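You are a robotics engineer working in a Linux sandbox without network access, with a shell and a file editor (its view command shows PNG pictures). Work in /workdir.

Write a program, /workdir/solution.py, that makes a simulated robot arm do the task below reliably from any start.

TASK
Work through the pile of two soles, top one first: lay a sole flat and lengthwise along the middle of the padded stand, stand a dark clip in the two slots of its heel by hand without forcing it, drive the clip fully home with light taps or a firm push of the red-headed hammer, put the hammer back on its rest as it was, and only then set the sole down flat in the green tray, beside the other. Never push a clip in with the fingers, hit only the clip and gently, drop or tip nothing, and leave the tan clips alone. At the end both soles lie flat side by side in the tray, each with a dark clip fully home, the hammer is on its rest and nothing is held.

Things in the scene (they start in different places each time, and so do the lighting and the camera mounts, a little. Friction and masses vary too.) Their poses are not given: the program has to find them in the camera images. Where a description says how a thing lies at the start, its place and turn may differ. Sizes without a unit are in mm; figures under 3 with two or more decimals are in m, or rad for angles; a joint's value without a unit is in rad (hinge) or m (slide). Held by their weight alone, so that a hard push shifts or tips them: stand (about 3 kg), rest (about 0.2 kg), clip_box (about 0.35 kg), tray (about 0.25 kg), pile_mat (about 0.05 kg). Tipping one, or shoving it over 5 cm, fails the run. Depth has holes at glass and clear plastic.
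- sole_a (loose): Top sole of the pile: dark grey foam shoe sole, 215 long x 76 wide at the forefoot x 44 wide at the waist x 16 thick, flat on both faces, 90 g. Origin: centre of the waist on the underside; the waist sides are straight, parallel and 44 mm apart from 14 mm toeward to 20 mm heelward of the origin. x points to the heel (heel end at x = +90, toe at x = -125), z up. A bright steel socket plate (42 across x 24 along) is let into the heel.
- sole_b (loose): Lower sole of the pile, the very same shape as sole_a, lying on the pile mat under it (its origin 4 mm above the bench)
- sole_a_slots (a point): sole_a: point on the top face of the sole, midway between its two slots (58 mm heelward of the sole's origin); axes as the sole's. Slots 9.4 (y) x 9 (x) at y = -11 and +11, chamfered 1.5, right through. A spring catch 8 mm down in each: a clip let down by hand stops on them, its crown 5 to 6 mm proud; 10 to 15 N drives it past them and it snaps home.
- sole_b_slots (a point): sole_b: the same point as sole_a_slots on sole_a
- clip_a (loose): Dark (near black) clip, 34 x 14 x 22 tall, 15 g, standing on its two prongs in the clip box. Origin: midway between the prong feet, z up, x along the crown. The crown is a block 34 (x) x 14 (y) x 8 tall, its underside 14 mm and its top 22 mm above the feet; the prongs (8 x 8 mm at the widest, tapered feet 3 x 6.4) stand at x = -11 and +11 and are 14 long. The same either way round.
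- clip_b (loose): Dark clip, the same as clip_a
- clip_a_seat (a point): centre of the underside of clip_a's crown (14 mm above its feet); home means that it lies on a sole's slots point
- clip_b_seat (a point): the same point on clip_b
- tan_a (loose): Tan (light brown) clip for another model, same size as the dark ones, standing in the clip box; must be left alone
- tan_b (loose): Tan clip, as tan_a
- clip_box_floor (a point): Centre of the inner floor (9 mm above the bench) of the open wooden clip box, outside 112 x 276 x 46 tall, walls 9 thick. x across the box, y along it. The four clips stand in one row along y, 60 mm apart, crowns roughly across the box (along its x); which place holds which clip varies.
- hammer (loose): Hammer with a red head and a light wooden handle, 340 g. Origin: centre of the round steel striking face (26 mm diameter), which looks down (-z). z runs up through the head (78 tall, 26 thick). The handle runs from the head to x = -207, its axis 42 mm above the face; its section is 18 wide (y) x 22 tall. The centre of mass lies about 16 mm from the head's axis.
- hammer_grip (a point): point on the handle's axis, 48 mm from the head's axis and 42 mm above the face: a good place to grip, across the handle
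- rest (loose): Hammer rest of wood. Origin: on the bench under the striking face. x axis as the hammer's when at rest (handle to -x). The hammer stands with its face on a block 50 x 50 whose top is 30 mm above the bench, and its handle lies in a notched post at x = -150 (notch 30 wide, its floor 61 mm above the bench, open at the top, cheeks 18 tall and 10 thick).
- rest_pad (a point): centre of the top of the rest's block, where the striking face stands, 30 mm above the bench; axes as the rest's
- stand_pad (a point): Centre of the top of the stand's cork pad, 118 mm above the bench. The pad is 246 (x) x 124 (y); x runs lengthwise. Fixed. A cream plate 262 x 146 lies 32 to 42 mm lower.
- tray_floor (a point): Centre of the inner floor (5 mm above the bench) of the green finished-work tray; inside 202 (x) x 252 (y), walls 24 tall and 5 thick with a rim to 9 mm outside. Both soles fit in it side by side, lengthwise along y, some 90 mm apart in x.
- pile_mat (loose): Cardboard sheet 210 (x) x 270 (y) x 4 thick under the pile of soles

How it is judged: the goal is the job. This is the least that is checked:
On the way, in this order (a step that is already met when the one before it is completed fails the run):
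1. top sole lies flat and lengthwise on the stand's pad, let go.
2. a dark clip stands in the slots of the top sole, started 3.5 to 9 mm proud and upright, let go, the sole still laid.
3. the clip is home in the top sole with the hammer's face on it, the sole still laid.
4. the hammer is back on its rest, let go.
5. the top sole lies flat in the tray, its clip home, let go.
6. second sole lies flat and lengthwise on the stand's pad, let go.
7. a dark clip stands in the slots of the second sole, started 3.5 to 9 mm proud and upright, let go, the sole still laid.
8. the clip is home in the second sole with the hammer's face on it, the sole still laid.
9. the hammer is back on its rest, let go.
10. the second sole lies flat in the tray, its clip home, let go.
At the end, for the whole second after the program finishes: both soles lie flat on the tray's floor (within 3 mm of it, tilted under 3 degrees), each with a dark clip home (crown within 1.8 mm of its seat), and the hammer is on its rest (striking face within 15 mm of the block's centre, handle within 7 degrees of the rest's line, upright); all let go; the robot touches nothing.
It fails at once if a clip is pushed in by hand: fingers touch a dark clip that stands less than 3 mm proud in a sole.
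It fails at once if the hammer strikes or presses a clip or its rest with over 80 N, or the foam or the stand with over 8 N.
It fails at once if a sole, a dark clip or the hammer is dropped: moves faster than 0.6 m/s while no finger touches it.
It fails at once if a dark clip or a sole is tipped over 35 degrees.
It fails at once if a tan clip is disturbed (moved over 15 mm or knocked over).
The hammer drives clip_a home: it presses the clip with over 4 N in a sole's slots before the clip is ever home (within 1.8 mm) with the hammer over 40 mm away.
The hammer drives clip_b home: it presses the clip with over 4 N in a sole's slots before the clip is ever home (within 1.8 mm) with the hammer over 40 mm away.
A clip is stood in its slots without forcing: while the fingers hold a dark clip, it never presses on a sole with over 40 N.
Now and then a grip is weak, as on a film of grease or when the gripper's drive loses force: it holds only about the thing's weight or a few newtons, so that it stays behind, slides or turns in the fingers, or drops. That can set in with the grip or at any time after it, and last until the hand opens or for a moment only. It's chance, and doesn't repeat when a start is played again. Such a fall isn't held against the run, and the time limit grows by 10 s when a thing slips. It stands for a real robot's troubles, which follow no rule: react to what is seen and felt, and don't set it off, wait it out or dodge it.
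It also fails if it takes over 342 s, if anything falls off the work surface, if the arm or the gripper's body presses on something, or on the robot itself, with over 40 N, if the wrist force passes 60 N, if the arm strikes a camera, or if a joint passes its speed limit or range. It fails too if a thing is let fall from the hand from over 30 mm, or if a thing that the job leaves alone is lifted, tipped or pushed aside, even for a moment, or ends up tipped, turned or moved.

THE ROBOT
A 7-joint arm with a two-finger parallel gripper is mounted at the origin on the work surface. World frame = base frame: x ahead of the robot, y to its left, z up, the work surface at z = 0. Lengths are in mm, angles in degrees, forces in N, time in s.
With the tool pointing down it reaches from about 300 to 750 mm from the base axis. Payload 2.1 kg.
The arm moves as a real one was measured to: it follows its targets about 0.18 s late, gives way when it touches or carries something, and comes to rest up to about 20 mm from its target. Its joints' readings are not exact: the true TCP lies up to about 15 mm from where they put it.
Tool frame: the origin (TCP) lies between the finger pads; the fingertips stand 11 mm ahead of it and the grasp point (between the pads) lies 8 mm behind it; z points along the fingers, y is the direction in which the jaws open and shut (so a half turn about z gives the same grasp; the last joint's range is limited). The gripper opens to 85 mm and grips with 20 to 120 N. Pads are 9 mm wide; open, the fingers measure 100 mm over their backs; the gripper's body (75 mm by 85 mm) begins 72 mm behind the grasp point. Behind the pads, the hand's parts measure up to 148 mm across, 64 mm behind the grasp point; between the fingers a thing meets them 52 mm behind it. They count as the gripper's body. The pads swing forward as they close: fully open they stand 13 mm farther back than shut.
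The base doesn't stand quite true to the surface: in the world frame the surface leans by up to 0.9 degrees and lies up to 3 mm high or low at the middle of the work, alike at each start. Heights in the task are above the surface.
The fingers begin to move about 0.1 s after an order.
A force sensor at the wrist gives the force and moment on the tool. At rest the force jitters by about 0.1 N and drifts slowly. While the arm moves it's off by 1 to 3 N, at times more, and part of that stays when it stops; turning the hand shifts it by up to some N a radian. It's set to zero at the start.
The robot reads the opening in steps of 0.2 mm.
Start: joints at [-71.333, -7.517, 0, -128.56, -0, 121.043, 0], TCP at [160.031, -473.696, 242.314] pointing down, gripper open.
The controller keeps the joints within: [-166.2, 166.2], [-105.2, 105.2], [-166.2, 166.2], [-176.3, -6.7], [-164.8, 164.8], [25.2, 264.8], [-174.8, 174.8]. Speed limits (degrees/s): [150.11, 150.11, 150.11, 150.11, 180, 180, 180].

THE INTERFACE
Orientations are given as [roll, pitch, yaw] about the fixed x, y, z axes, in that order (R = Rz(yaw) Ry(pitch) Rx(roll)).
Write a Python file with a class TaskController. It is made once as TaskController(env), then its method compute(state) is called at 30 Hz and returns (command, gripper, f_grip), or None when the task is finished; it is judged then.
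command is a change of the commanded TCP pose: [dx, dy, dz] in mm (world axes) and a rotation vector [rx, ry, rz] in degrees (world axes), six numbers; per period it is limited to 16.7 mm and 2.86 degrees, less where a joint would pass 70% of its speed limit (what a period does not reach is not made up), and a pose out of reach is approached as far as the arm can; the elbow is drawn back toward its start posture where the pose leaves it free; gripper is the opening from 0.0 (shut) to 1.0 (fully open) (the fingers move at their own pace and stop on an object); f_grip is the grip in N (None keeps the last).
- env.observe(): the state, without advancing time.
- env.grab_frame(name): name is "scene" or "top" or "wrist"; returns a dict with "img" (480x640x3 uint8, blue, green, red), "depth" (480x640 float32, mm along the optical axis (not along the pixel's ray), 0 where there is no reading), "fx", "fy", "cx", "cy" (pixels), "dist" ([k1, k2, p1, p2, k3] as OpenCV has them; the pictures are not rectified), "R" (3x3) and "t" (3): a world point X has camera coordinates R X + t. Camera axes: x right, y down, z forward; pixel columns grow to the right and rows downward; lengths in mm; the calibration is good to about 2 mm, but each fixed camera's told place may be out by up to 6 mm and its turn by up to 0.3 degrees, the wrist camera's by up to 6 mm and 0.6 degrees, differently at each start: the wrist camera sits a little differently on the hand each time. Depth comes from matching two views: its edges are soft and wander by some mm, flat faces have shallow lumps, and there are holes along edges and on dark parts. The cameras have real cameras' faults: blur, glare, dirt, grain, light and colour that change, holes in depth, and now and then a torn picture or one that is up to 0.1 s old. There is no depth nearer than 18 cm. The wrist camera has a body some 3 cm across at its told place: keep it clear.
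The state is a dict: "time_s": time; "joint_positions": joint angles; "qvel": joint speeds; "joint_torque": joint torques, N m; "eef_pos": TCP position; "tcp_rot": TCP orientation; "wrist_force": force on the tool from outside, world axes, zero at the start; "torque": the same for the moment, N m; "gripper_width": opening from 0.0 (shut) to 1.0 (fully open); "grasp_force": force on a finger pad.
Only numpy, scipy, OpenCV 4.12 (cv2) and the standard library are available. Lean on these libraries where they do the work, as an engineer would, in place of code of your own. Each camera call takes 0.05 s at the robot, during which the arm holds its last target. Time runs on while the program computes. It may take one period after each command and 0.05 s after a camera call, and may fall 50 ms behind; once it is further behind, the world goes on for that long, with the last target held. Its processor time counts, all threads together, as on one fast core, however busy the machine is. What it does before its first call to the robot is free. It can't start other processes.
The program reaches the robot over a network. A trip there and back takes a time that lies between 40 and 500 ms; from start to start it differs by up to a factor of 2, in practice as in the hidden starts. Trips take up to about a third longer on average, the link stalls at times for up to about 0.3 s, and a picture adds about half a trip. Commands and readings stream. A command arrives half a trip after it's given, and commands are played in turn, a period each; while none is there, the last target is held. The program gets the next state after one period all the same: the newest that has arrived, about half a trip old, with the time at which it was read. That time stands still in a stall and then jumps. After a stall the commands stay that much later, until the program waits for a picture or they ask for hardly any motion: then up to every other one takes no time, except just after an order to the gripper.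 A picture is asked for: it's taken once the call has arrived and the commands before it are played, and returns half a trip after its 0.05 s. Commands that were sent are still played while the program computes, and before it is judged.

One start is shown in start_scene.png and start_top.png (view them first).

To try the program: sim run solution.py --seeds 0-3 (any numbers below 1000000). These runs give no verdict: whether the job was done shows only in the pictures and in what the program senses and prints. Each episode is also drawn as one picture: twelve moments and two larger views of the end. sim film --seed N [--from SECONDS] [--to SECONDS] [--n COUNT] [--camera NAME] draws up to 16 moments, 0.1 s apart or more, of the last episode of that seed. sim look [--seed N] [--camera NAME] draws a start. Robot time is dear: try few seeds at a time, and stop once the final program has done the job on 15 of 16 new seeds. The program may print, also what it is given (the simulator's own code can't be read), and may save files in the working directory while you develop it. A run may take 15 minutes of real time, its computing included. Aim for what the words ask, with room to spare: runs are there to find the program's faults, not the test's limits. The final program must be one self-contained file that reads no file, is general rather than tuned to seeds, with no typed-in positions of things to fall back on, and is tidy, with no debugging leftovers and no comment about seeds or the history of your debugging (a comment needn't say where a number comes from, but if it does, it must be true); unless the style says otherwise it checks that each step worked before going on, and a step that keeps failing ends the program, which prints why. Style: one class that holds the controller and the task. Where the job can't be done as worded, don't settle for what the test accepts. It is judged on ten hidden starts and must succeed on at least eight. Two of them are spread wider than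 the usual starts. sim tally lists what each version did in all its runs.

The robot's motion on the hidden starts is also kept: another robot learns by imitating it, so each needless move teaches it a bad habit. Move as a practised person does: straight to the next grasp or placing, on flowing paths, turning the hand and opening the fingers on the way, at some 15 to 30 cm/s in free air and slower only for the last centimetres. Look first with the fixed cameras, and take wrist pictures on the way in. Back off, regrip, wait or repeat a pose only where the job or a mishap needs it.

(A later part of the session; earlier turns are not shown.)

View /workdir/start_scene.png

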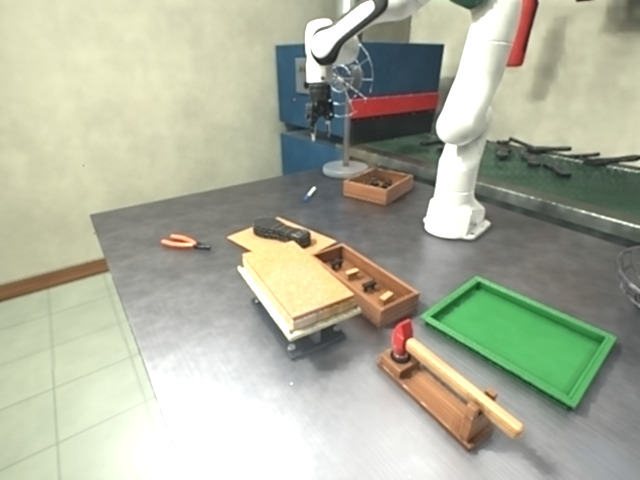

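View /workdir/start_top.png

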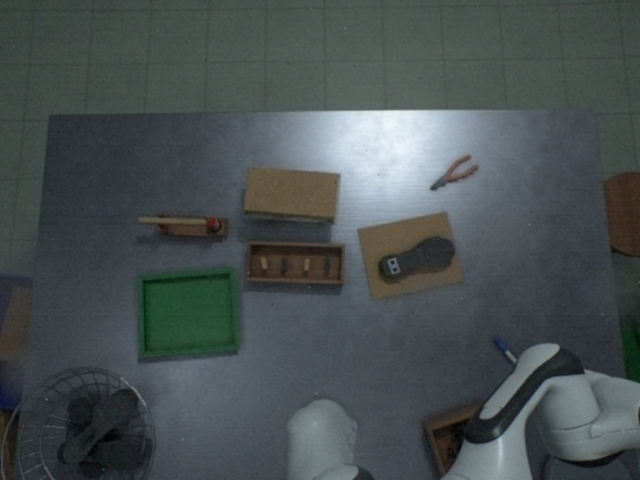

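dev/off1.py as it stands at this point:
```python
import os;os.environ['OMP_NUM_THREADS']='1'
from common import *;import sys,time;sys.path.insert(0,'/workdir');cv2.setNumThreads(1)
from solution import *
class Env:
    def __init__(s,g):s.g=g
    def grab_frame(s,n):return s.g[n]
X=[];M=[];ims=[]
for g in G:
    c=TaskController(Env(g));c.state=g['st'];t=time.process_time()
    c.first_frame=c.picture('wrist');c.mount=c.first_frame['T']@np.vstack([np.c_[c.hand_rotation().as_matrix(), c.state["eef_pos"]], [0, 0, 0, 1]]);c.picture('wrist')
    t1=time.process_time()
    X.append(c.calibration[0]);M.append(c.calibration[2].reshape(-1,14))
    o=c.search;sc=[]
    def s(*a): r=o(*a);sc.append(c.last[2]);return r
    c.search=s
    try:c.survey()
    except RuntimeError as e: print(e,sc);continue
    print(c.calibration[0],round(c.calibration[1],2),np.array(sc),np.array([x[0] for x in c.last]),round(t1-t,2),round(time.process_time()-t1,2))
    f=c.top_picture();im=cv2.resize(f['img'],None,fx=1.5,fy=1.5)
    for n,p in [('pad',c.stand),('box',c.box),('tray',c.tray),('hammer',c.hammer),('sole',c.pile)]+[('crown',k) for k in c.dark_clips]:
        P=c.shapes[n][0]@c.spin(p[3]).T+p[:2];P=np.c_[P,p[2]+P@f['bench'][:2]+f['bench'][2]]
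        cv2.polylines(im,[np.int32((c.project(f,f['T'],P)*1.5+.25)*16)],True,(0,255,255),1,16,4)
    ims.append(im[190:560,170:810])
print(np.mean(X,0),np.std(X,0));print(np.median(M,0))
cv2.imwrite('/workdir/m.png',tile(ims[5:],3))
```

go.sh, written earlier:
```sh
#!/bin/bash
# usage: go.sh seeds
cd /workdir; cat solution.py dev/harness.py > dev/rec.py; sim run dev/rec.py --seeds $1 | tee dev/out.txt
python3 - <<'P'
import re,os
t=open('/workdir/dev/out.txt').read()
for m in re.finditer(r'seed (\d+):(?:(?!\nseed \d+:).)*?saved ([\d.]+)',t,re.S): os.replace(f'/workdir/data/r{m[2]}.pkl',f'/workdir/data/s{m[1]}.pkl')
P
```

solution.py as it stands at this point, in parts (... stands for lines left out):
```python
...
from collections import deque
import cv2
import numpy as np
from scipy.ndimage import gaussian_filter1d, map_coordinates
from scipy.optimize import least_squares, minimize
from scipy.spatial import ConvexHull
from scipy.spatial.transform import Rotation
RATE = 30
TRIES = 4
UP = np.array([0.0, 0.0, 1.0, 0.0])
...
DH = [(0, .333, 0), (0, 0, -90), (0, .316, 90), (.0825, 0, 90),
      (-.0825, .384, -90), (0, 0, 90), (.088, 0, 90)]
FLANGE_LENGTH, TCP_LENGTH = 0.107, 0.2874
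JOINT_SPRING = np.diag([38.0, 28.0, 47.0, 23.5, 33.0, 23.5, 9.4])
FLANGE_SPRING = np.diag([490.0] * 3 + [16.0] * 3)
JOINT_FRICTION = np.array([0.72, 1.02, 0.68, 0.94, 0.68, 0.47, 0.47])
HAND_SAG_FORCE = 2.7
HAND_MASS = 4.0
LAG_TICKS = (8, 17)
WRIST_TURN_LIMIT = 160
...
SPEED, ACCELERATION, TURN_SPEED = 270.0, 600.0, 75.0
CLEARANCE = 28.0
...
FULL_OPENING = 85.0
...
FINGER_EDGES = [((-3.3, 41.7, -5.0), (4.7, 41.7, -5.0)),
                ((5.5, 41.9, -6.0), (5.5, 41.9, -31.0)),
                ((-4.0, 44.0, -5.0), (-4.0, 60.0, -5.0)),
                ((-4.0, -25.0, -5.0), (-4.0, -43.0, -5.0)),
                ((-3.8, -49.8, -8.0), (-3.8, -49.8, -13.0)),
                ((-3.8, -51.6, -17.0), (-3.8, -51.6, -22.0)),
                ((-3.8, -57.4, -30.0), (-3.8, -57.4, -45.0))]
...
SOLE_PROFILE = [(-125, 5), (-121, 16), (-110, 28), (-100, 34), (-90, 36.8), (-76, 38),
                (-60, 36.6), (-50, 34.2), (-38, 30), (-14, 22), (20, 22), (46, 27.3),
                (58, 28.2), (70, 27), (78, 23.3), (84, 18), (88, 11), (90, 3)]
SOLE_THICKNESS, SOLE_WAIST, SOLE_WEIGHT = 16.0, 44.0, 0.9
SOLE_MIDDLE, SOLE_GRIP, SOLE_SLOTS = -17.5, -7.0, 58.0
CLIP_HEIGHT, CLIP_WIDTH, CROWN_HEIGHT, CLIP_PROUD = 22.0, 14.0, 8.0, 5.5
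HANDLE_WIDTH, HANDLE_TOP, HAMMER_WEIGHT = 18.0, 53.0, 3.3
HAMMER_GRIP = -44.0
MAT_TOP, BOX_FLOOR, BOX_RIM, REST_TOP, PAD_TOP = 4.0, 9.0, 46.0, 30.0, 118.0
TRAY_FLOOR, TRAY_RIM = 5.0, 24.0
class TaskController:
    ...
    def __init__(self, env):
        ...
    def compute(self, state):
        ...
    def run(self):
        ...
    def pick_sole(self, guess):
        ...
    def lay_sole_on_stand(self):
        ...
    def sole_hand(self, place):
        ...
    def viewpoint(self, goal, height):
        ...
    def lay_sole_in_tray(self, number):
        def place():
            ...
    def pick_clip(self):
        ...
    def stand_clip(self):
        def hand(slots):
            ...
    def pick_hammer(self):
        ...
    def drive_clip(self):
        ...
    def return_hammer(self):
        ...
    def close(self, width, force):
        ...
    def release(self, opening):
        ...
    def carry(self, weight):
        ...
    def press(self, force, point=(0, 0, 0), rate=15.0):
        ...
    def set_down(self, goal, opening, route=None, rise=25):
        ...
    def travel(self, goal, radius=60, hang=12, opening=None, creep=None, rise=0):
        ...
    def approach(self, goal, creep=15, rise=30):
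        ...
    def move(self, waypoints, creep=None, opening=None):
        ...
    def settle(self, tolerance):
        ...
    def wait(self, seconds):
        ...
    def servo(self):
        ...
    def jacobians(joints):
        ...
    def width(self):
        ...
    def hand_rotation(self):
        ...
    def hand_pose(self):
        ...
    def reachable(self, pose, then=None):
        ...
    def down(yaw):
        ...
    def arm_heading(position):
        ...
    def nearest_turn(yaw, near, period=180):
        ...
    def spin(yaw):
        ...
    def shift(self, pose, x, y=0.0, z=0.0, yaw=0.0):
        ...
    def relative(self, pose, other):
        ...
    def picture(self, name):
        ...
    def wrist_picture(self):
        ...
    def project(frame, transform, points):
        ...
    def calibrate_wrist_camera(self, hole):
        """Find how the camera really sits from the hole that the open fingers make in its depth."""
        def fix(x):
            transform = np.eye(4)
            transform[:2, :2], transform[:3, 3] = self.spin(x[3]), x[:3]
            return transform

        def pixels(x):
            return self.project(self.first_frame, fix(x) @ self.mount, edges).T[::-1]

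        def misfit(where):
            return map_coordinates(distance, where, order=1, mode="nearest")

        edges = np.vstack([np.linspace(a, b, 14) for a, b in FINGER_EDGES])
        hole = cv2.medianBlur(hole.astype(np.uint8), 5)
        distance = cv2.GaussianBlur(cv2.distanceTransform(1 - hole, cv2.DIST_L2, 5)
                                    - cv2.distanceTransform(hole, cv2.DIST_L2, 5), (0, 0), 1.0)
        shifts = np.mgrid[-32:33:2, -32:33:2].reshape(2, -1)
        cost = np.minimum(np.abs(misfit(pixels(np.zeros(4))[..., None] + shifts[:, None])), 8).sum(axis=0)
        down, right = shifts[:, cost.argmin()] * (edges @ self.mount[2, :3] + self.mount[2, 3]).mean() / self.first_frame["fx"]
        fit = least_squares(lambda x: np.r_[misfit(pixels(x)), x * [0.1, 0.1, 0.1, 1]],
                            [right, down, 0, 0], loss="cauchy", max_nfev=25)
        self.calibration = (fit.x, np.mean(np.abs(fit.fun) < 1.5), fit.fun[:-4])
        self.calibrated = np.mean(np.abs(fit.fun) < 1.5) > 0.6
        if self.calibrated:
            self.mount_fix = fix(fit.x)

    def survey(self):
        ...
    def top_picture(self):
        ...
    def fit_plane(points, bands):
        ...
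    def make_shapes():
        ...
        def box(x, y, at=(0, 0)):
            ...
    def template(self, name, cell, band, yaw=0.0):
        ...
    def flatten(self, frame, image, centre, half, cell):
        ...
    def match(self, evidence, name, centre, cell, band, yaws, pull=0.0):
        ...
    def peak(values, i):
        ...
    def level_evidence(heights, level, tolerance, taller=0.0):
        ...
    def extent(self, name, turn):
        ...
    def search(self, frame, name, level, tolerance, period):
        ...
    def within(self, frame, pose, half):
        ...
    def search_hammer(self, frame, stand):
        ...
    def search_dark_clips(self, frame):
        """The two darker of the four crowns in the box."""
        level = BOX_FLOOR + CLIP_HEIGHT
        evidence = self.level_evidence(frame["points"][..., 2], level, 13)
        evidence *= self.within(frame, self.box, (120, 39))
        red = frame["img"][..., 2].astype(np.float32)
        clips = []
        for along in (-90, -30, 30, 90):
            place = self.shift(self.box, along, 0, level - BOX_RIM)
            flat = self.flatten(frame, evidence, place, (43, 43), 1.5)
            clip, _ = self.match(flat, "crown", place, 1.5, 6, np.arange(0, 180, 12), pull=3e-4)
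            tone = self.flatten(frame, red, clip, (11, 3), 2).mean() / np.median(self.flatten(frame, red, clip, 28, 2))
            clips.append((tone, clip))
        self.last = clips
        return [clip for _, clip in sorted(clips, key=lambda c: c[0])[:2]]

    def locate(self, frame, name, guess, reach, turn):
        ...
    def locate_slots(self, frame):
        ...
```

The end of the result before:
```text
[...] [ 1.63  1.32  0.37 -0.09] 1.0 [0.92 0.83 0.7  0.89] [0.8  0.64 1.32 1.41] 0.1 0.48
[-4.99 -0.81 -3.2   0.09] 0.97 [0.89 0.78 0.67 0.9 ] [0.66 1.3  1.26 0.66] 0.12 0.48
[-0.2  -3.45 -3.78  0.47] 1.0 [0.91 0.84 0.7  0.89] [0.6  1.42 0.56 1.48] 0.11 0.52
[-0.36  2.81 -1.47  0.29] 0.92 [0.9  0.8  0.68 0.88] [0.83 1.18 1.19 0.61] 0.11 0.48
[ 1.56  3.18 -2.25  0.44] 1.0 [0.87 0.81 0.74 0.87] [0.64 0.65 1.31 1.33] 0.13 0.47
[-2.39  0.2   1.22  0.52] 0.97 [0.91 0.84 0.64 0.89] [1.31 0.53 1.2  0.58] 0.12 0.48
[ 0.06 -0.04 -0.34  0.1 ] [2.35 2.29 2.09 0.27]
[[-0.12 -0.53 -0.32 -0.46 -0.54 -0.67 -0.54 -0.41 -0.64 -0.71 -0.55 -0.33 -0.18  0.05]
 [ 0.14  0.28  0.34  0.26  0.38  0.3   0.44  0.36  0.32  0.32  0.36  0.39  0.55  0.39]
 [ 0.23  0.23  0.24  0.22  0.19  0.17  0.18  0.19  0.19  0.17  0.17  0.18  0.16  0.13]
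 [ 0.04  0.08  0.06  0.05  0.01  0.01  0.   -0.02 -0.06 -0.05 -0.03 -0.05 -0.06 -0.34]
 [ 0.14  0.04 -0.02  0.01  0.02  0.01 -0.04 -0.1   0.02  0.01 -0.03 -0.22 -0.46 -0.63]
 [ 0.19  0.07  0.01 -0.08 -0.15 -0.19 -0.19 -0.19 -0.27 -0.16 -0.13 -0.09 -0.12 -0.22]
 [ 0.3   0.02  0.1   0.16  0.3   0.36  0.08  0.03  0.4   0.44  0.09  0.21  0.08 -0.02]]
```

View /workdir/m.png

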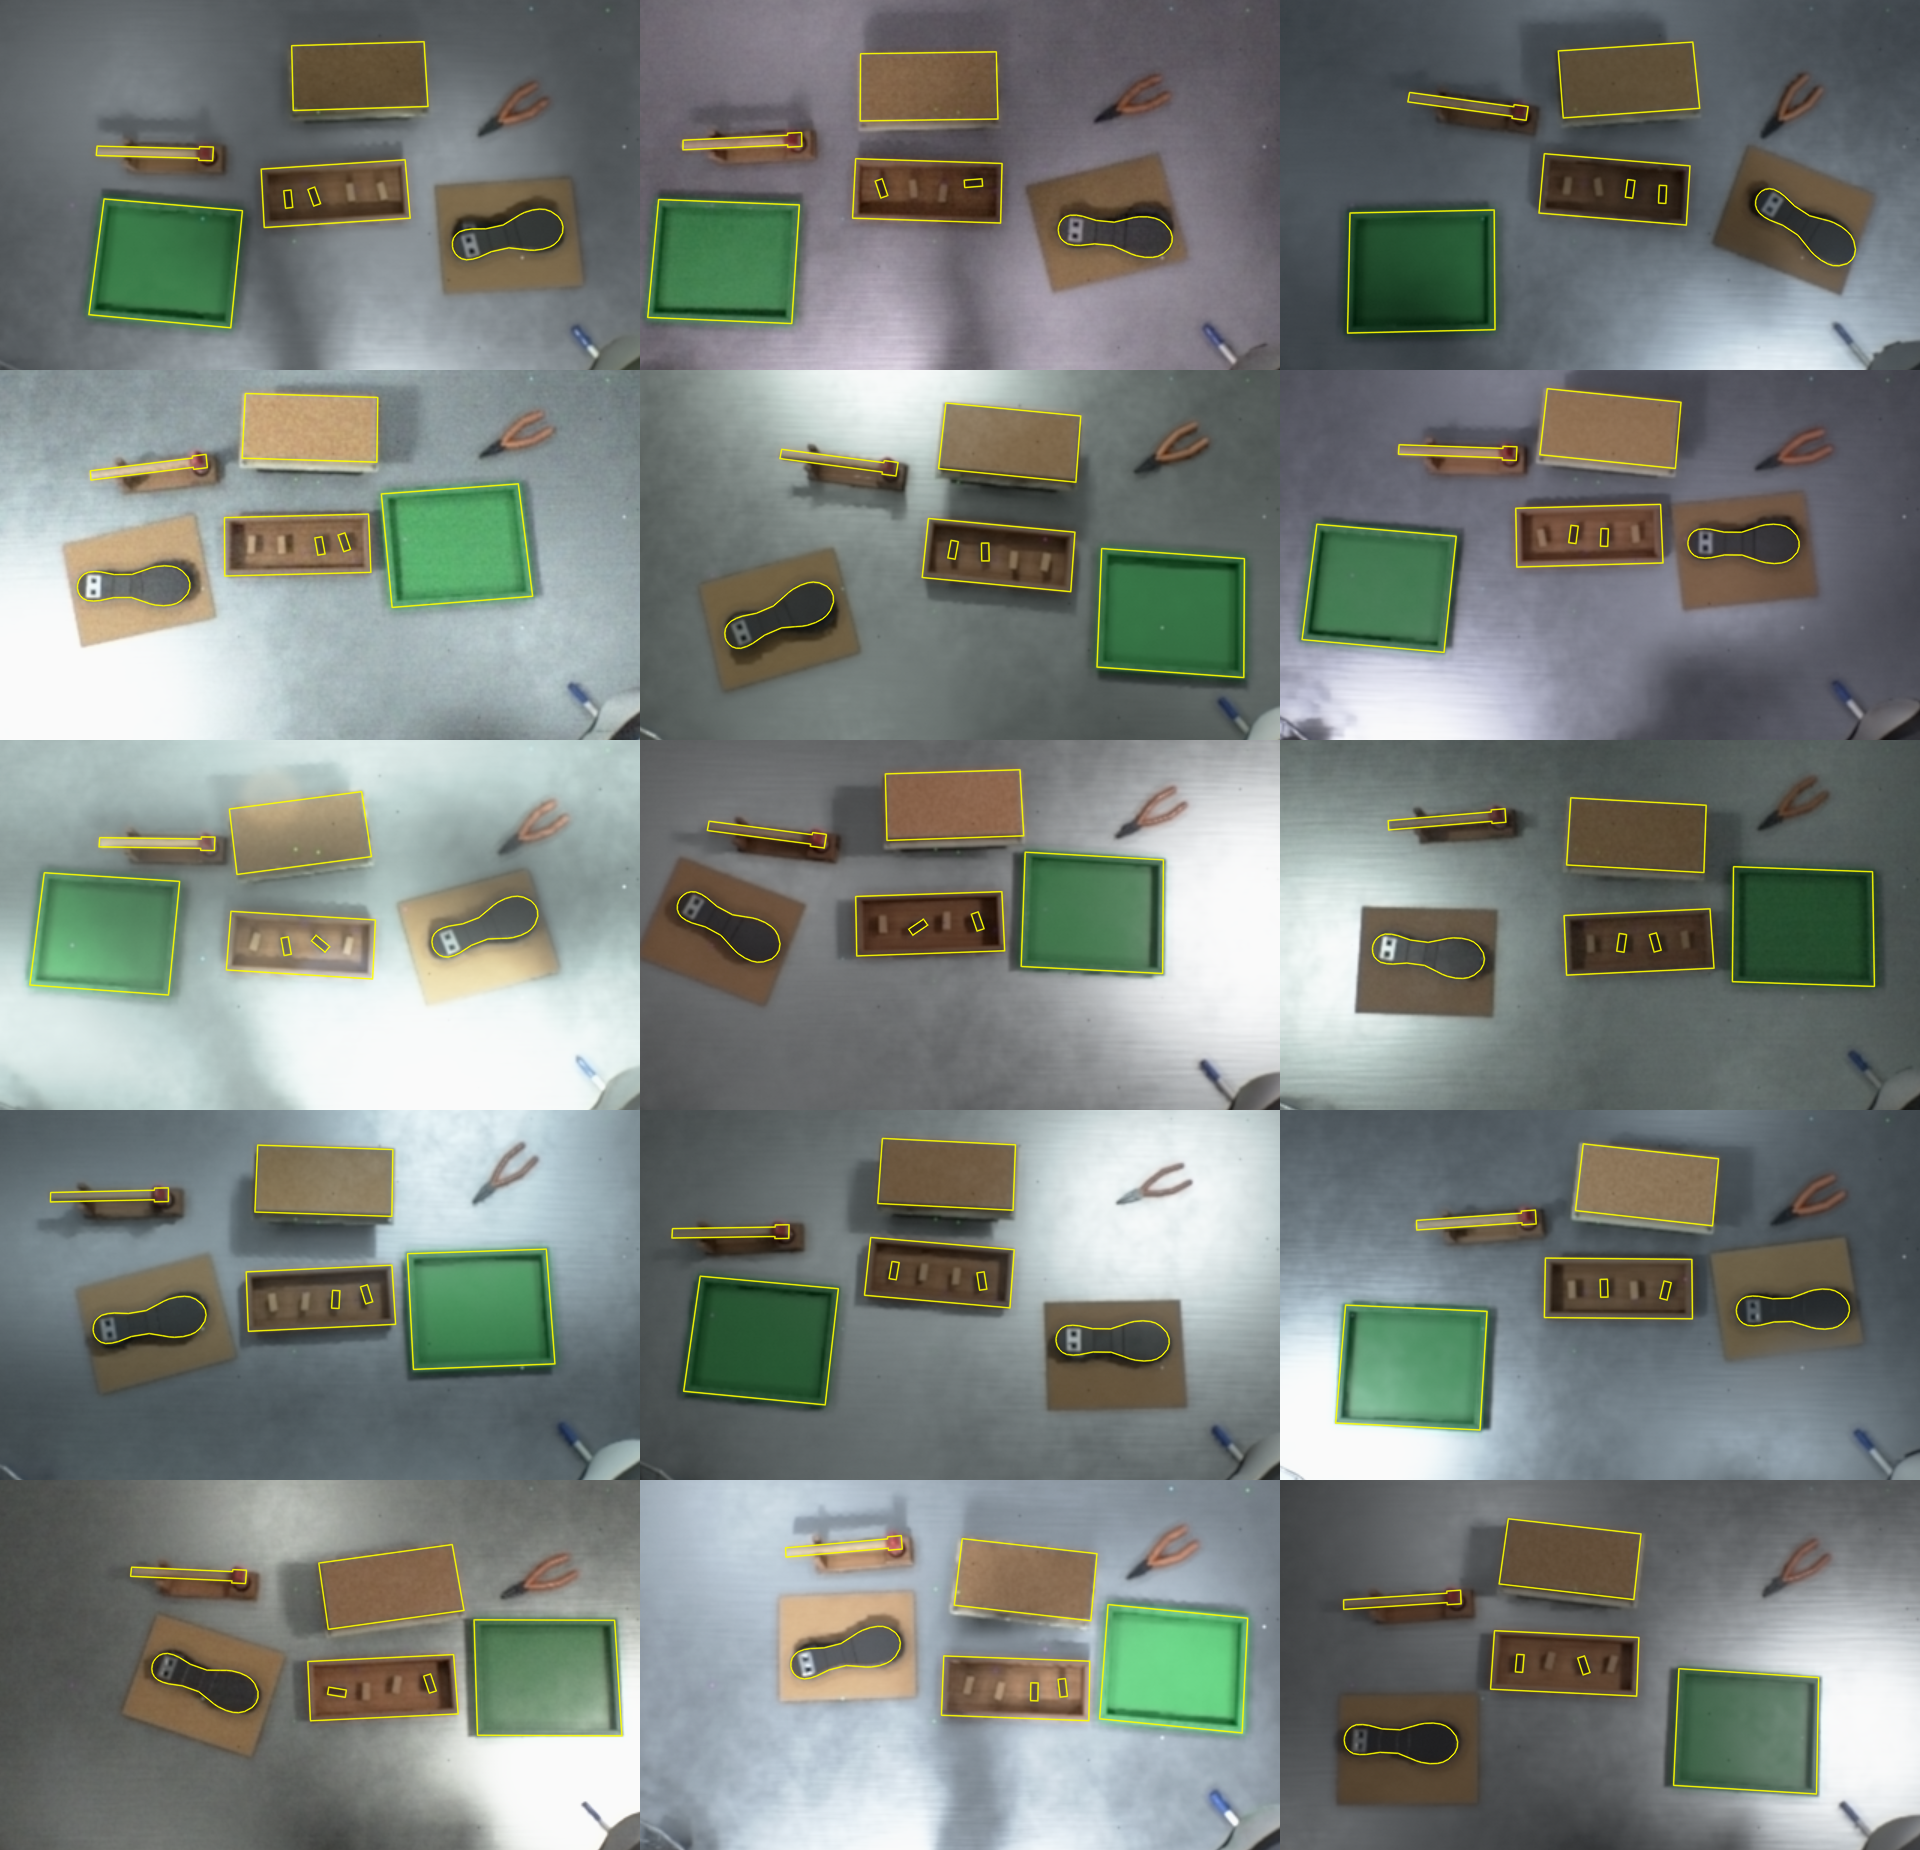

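```bash
cd /workdir; python3 - <<'E'
s=open('solution.py').read()
a=s.index('        shifts = np.mgrid');b=s.index('        self.calibration =')
s=s[:a]+'''        shifts = np.mgrid[-32:33:2, -32:33:2].reshape(2, -1)
        pixel_size = (edges @ self.mount[2, :3] + self.mount[2, 3]).mean() / self.first_frame["fx"]
        fits = []
        for depth in (-4.5, 0.0, 4.5):
            shifted = pixels([0, 0, depth, 0])[..., None] + shifts[:, None]
            down, right = shifts[:, np.minimum(np.abs(misfit(shifted)), 8).sum(axis=0).argmin()] * pixel_size
            fits.append(least_squares(lambda x: np.r_[misfit(pixels(x)), x * [0.1, 0.1, 0.1, 1]],
                                      [right, down, depth, 0], loss="cauchy", ftol=1e-3, max_nfev=15))
        fit = min(fits, key=lambda f: f.cost)
'''+s[b:]
s=s.replace("< 1.5) > 0.6","< 1.5) > 0.75")
s=s.replace('''        red = frame["img"][..., 2].astype(np.float32)''','''        tan = frame["img"] @ np.float32([-1, 0, 2])''')
s=s.replace('''            tone = self.flatten(frame, red, clip, (11, 3), 2).mean() / np.median(self.flatten(frame, red, clip, 28, 2))
            clips.append((tone, clip))''','''            clips.append((self.flatten(frame, tan, clip, (11, 3), 2).mean(), clip))''')
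open('solution.py','w').write(s)
E
cd dev; python3 off1.py | head -21; ./go.sh 0; python3 show.py 0
```

```text
[-3.71  1.38  0.81 -0.07] 1.0 [0.91 0.84 0.69 0.91] [ 84.45 186.81 192.4   83.7 ] 0.33 0.54
[ 1.92  2.3  -0.55 -0.3 ] 1.0 [0.9  0.85 0.69 0.89] [ 62.23 135.04  95.36 148.93] 0.24 0.5
[ 0.47 -0.81 -2.13 -0.09] 1.0 [0.89 0.84 0.7  0.88] [137.9  135.47  51.9   50.68] 0.17 0.5
[1.45 2.82 3.03 0.31] 1.0 [0.92 0.84 0.71 0.85] [141.77  55.44 144.85  53.24] 0.19 0.48
[ 2.06 -5.9   1.87  0.27] 1.0 [0.86 0.79 0.7  0.9 ] [ 58.04 171.38  58.65 164.6 ] 0.19 0.48
[ 0.21 -3.6   4.97 -0.31] 1.0 [0.89 0.84 0.69 0.88] [197.63 184.92  70.51  60.45] 0.18 0.48
[ 2.12  0.06 -3.46 -0.11] 1.0 [0.89 0.84 0.7  0.91] [ 59.02 152.39 173.97  78.32] 0.25 0.82
[-1.33  0.58  0.35  0.47] 1.0 [0.89 0.84 0.72 0.89] [ 35.49  33.86 120.99 126.64] 0.17 0.49
[ 2.9  -0.9  -0.65  0.09] 1.0 [0.88 0.83 0.71 0.9 ] [107.87 103.46 246.96 244.35] 0.15 0.49
[-1.33 -0.44 -0.28 -0.24] 0.98 [0.89 0.79 0.74 0.89] [168.53 174.99  68.52  66.23] 0.16 0.49
[-3.66  1.28  4.71 -0.25] 1.0 [0.88 0.8  0.71 0.85] [188.33  81.43  84.23 192.44] 0.16 0.48
[2.38 2.83 4.56 0.29] 1.0 [0.88 0.84 0.68 0.9 ] [254.09 127.74 130.22 223.36] 0.16 0.52
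[-0.14 -2.19 -3.5   0.07] 1.0 [0.87 0.85 0.71 0.88] [ 62.45 164.    71.17 161.86] 0.17 0.51
[ 3.63 -0.5  -1.37  0.26] 1.0 [0.89 0.85 0.71 0.88] [121.18  49.1   51.51 123.47] 0.19 0.5
[ 1.62  1.32  0.42 -0.1 ] 1.0 [0.92 0.83 0.7  0.89] [ 79.27  74.73 170.65 175.74] 0.18 0.49
[-4.99 -0.8  -3.19  0.08] 0.97 [0.89 0.78 0.67 0.9 ] [ 66.84 153.55 147.36  69.01] 0.18 0.5
[-0.21 -3.45 -3.74  0.46] 1.0 [0.91 0.84 0.7  0.89] [ 55.98 159.84  59.03 159.92] 0.15 0.49
[-0.36  2.81 -1.46  0.28] 0.92 [0.9  0.8  0.68 0.88] [ 97.41 203.59 201.12 101.47] 0.19 0.5
[ 1.55  3.18 -2.28  0.44] 1.0 [0.87 0.81 0.74 0.87] [131.28 121.42 229.59 194.57] 0.19 0.5
[-2.43  0.19  1.26  0.49] 0.97 [0.91 0.84 0.64 0.89] [146.53  59.59 145.08  68.76] 0.17 0.5
[ 0.11  0.01 -0.03  0.1 ] [2.33 2.37 2.7  0.27]
seed 0: ran (18.32 s, 0.67 s of it while the program computed)
  peaks (forces smoothed over 0.04 s; joint_speed as a share of its limit): {'wrist_N': 5.8, 'joint_speed': 0.25}
  printed:
    Stopped at 16.2 s: could not grasp the sole
    saved 19352.54
seed 0 drawn, picture: /workdir/pics/film_22_0.png
1 run
   0.0 == pick_sole
   3.3 locate sole -> [ 525.38 -378.25   38.65   84.87] rel [-11.86   1.68   2.65  -1.09] 0.54 0.98
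   5.8 close False 40.25 64.16 err [ 2.06 -1.5   1.86 -0.11]
   7.0 locate sole -> [ 522.47 -376.24   38.37   90.15] rel [ 1.74  3.08 -0.28  5.28] 0.55 0.98
   9.3 close False 40.47 64.47 err [ 1.16 -0.56  0.86  0.03]
  10.5 locate sole -> [ 519.7  -374.74   38.38   93.39] rel [1.5  2.77 0.01 3.23] 0.55 0.98
  12.8 close False 40.47 64.59 err [ 1.22 -0.82  0.46  0.11]
  14.0 locate sole -> [ 517.77 -373.51   38.35   95.52] rel [ 1.34  1.86 -0.03  2.13] 0.55 0.98
  16.2 close False 40.47 64.56 err [ 1.44 -0.64  0.58 -0.  ]
  16.2 calib [ 1.88  2.29 -0.61 -0.3 ] 1.00
```

View /workdir/m2.png

View /workdir/m.png

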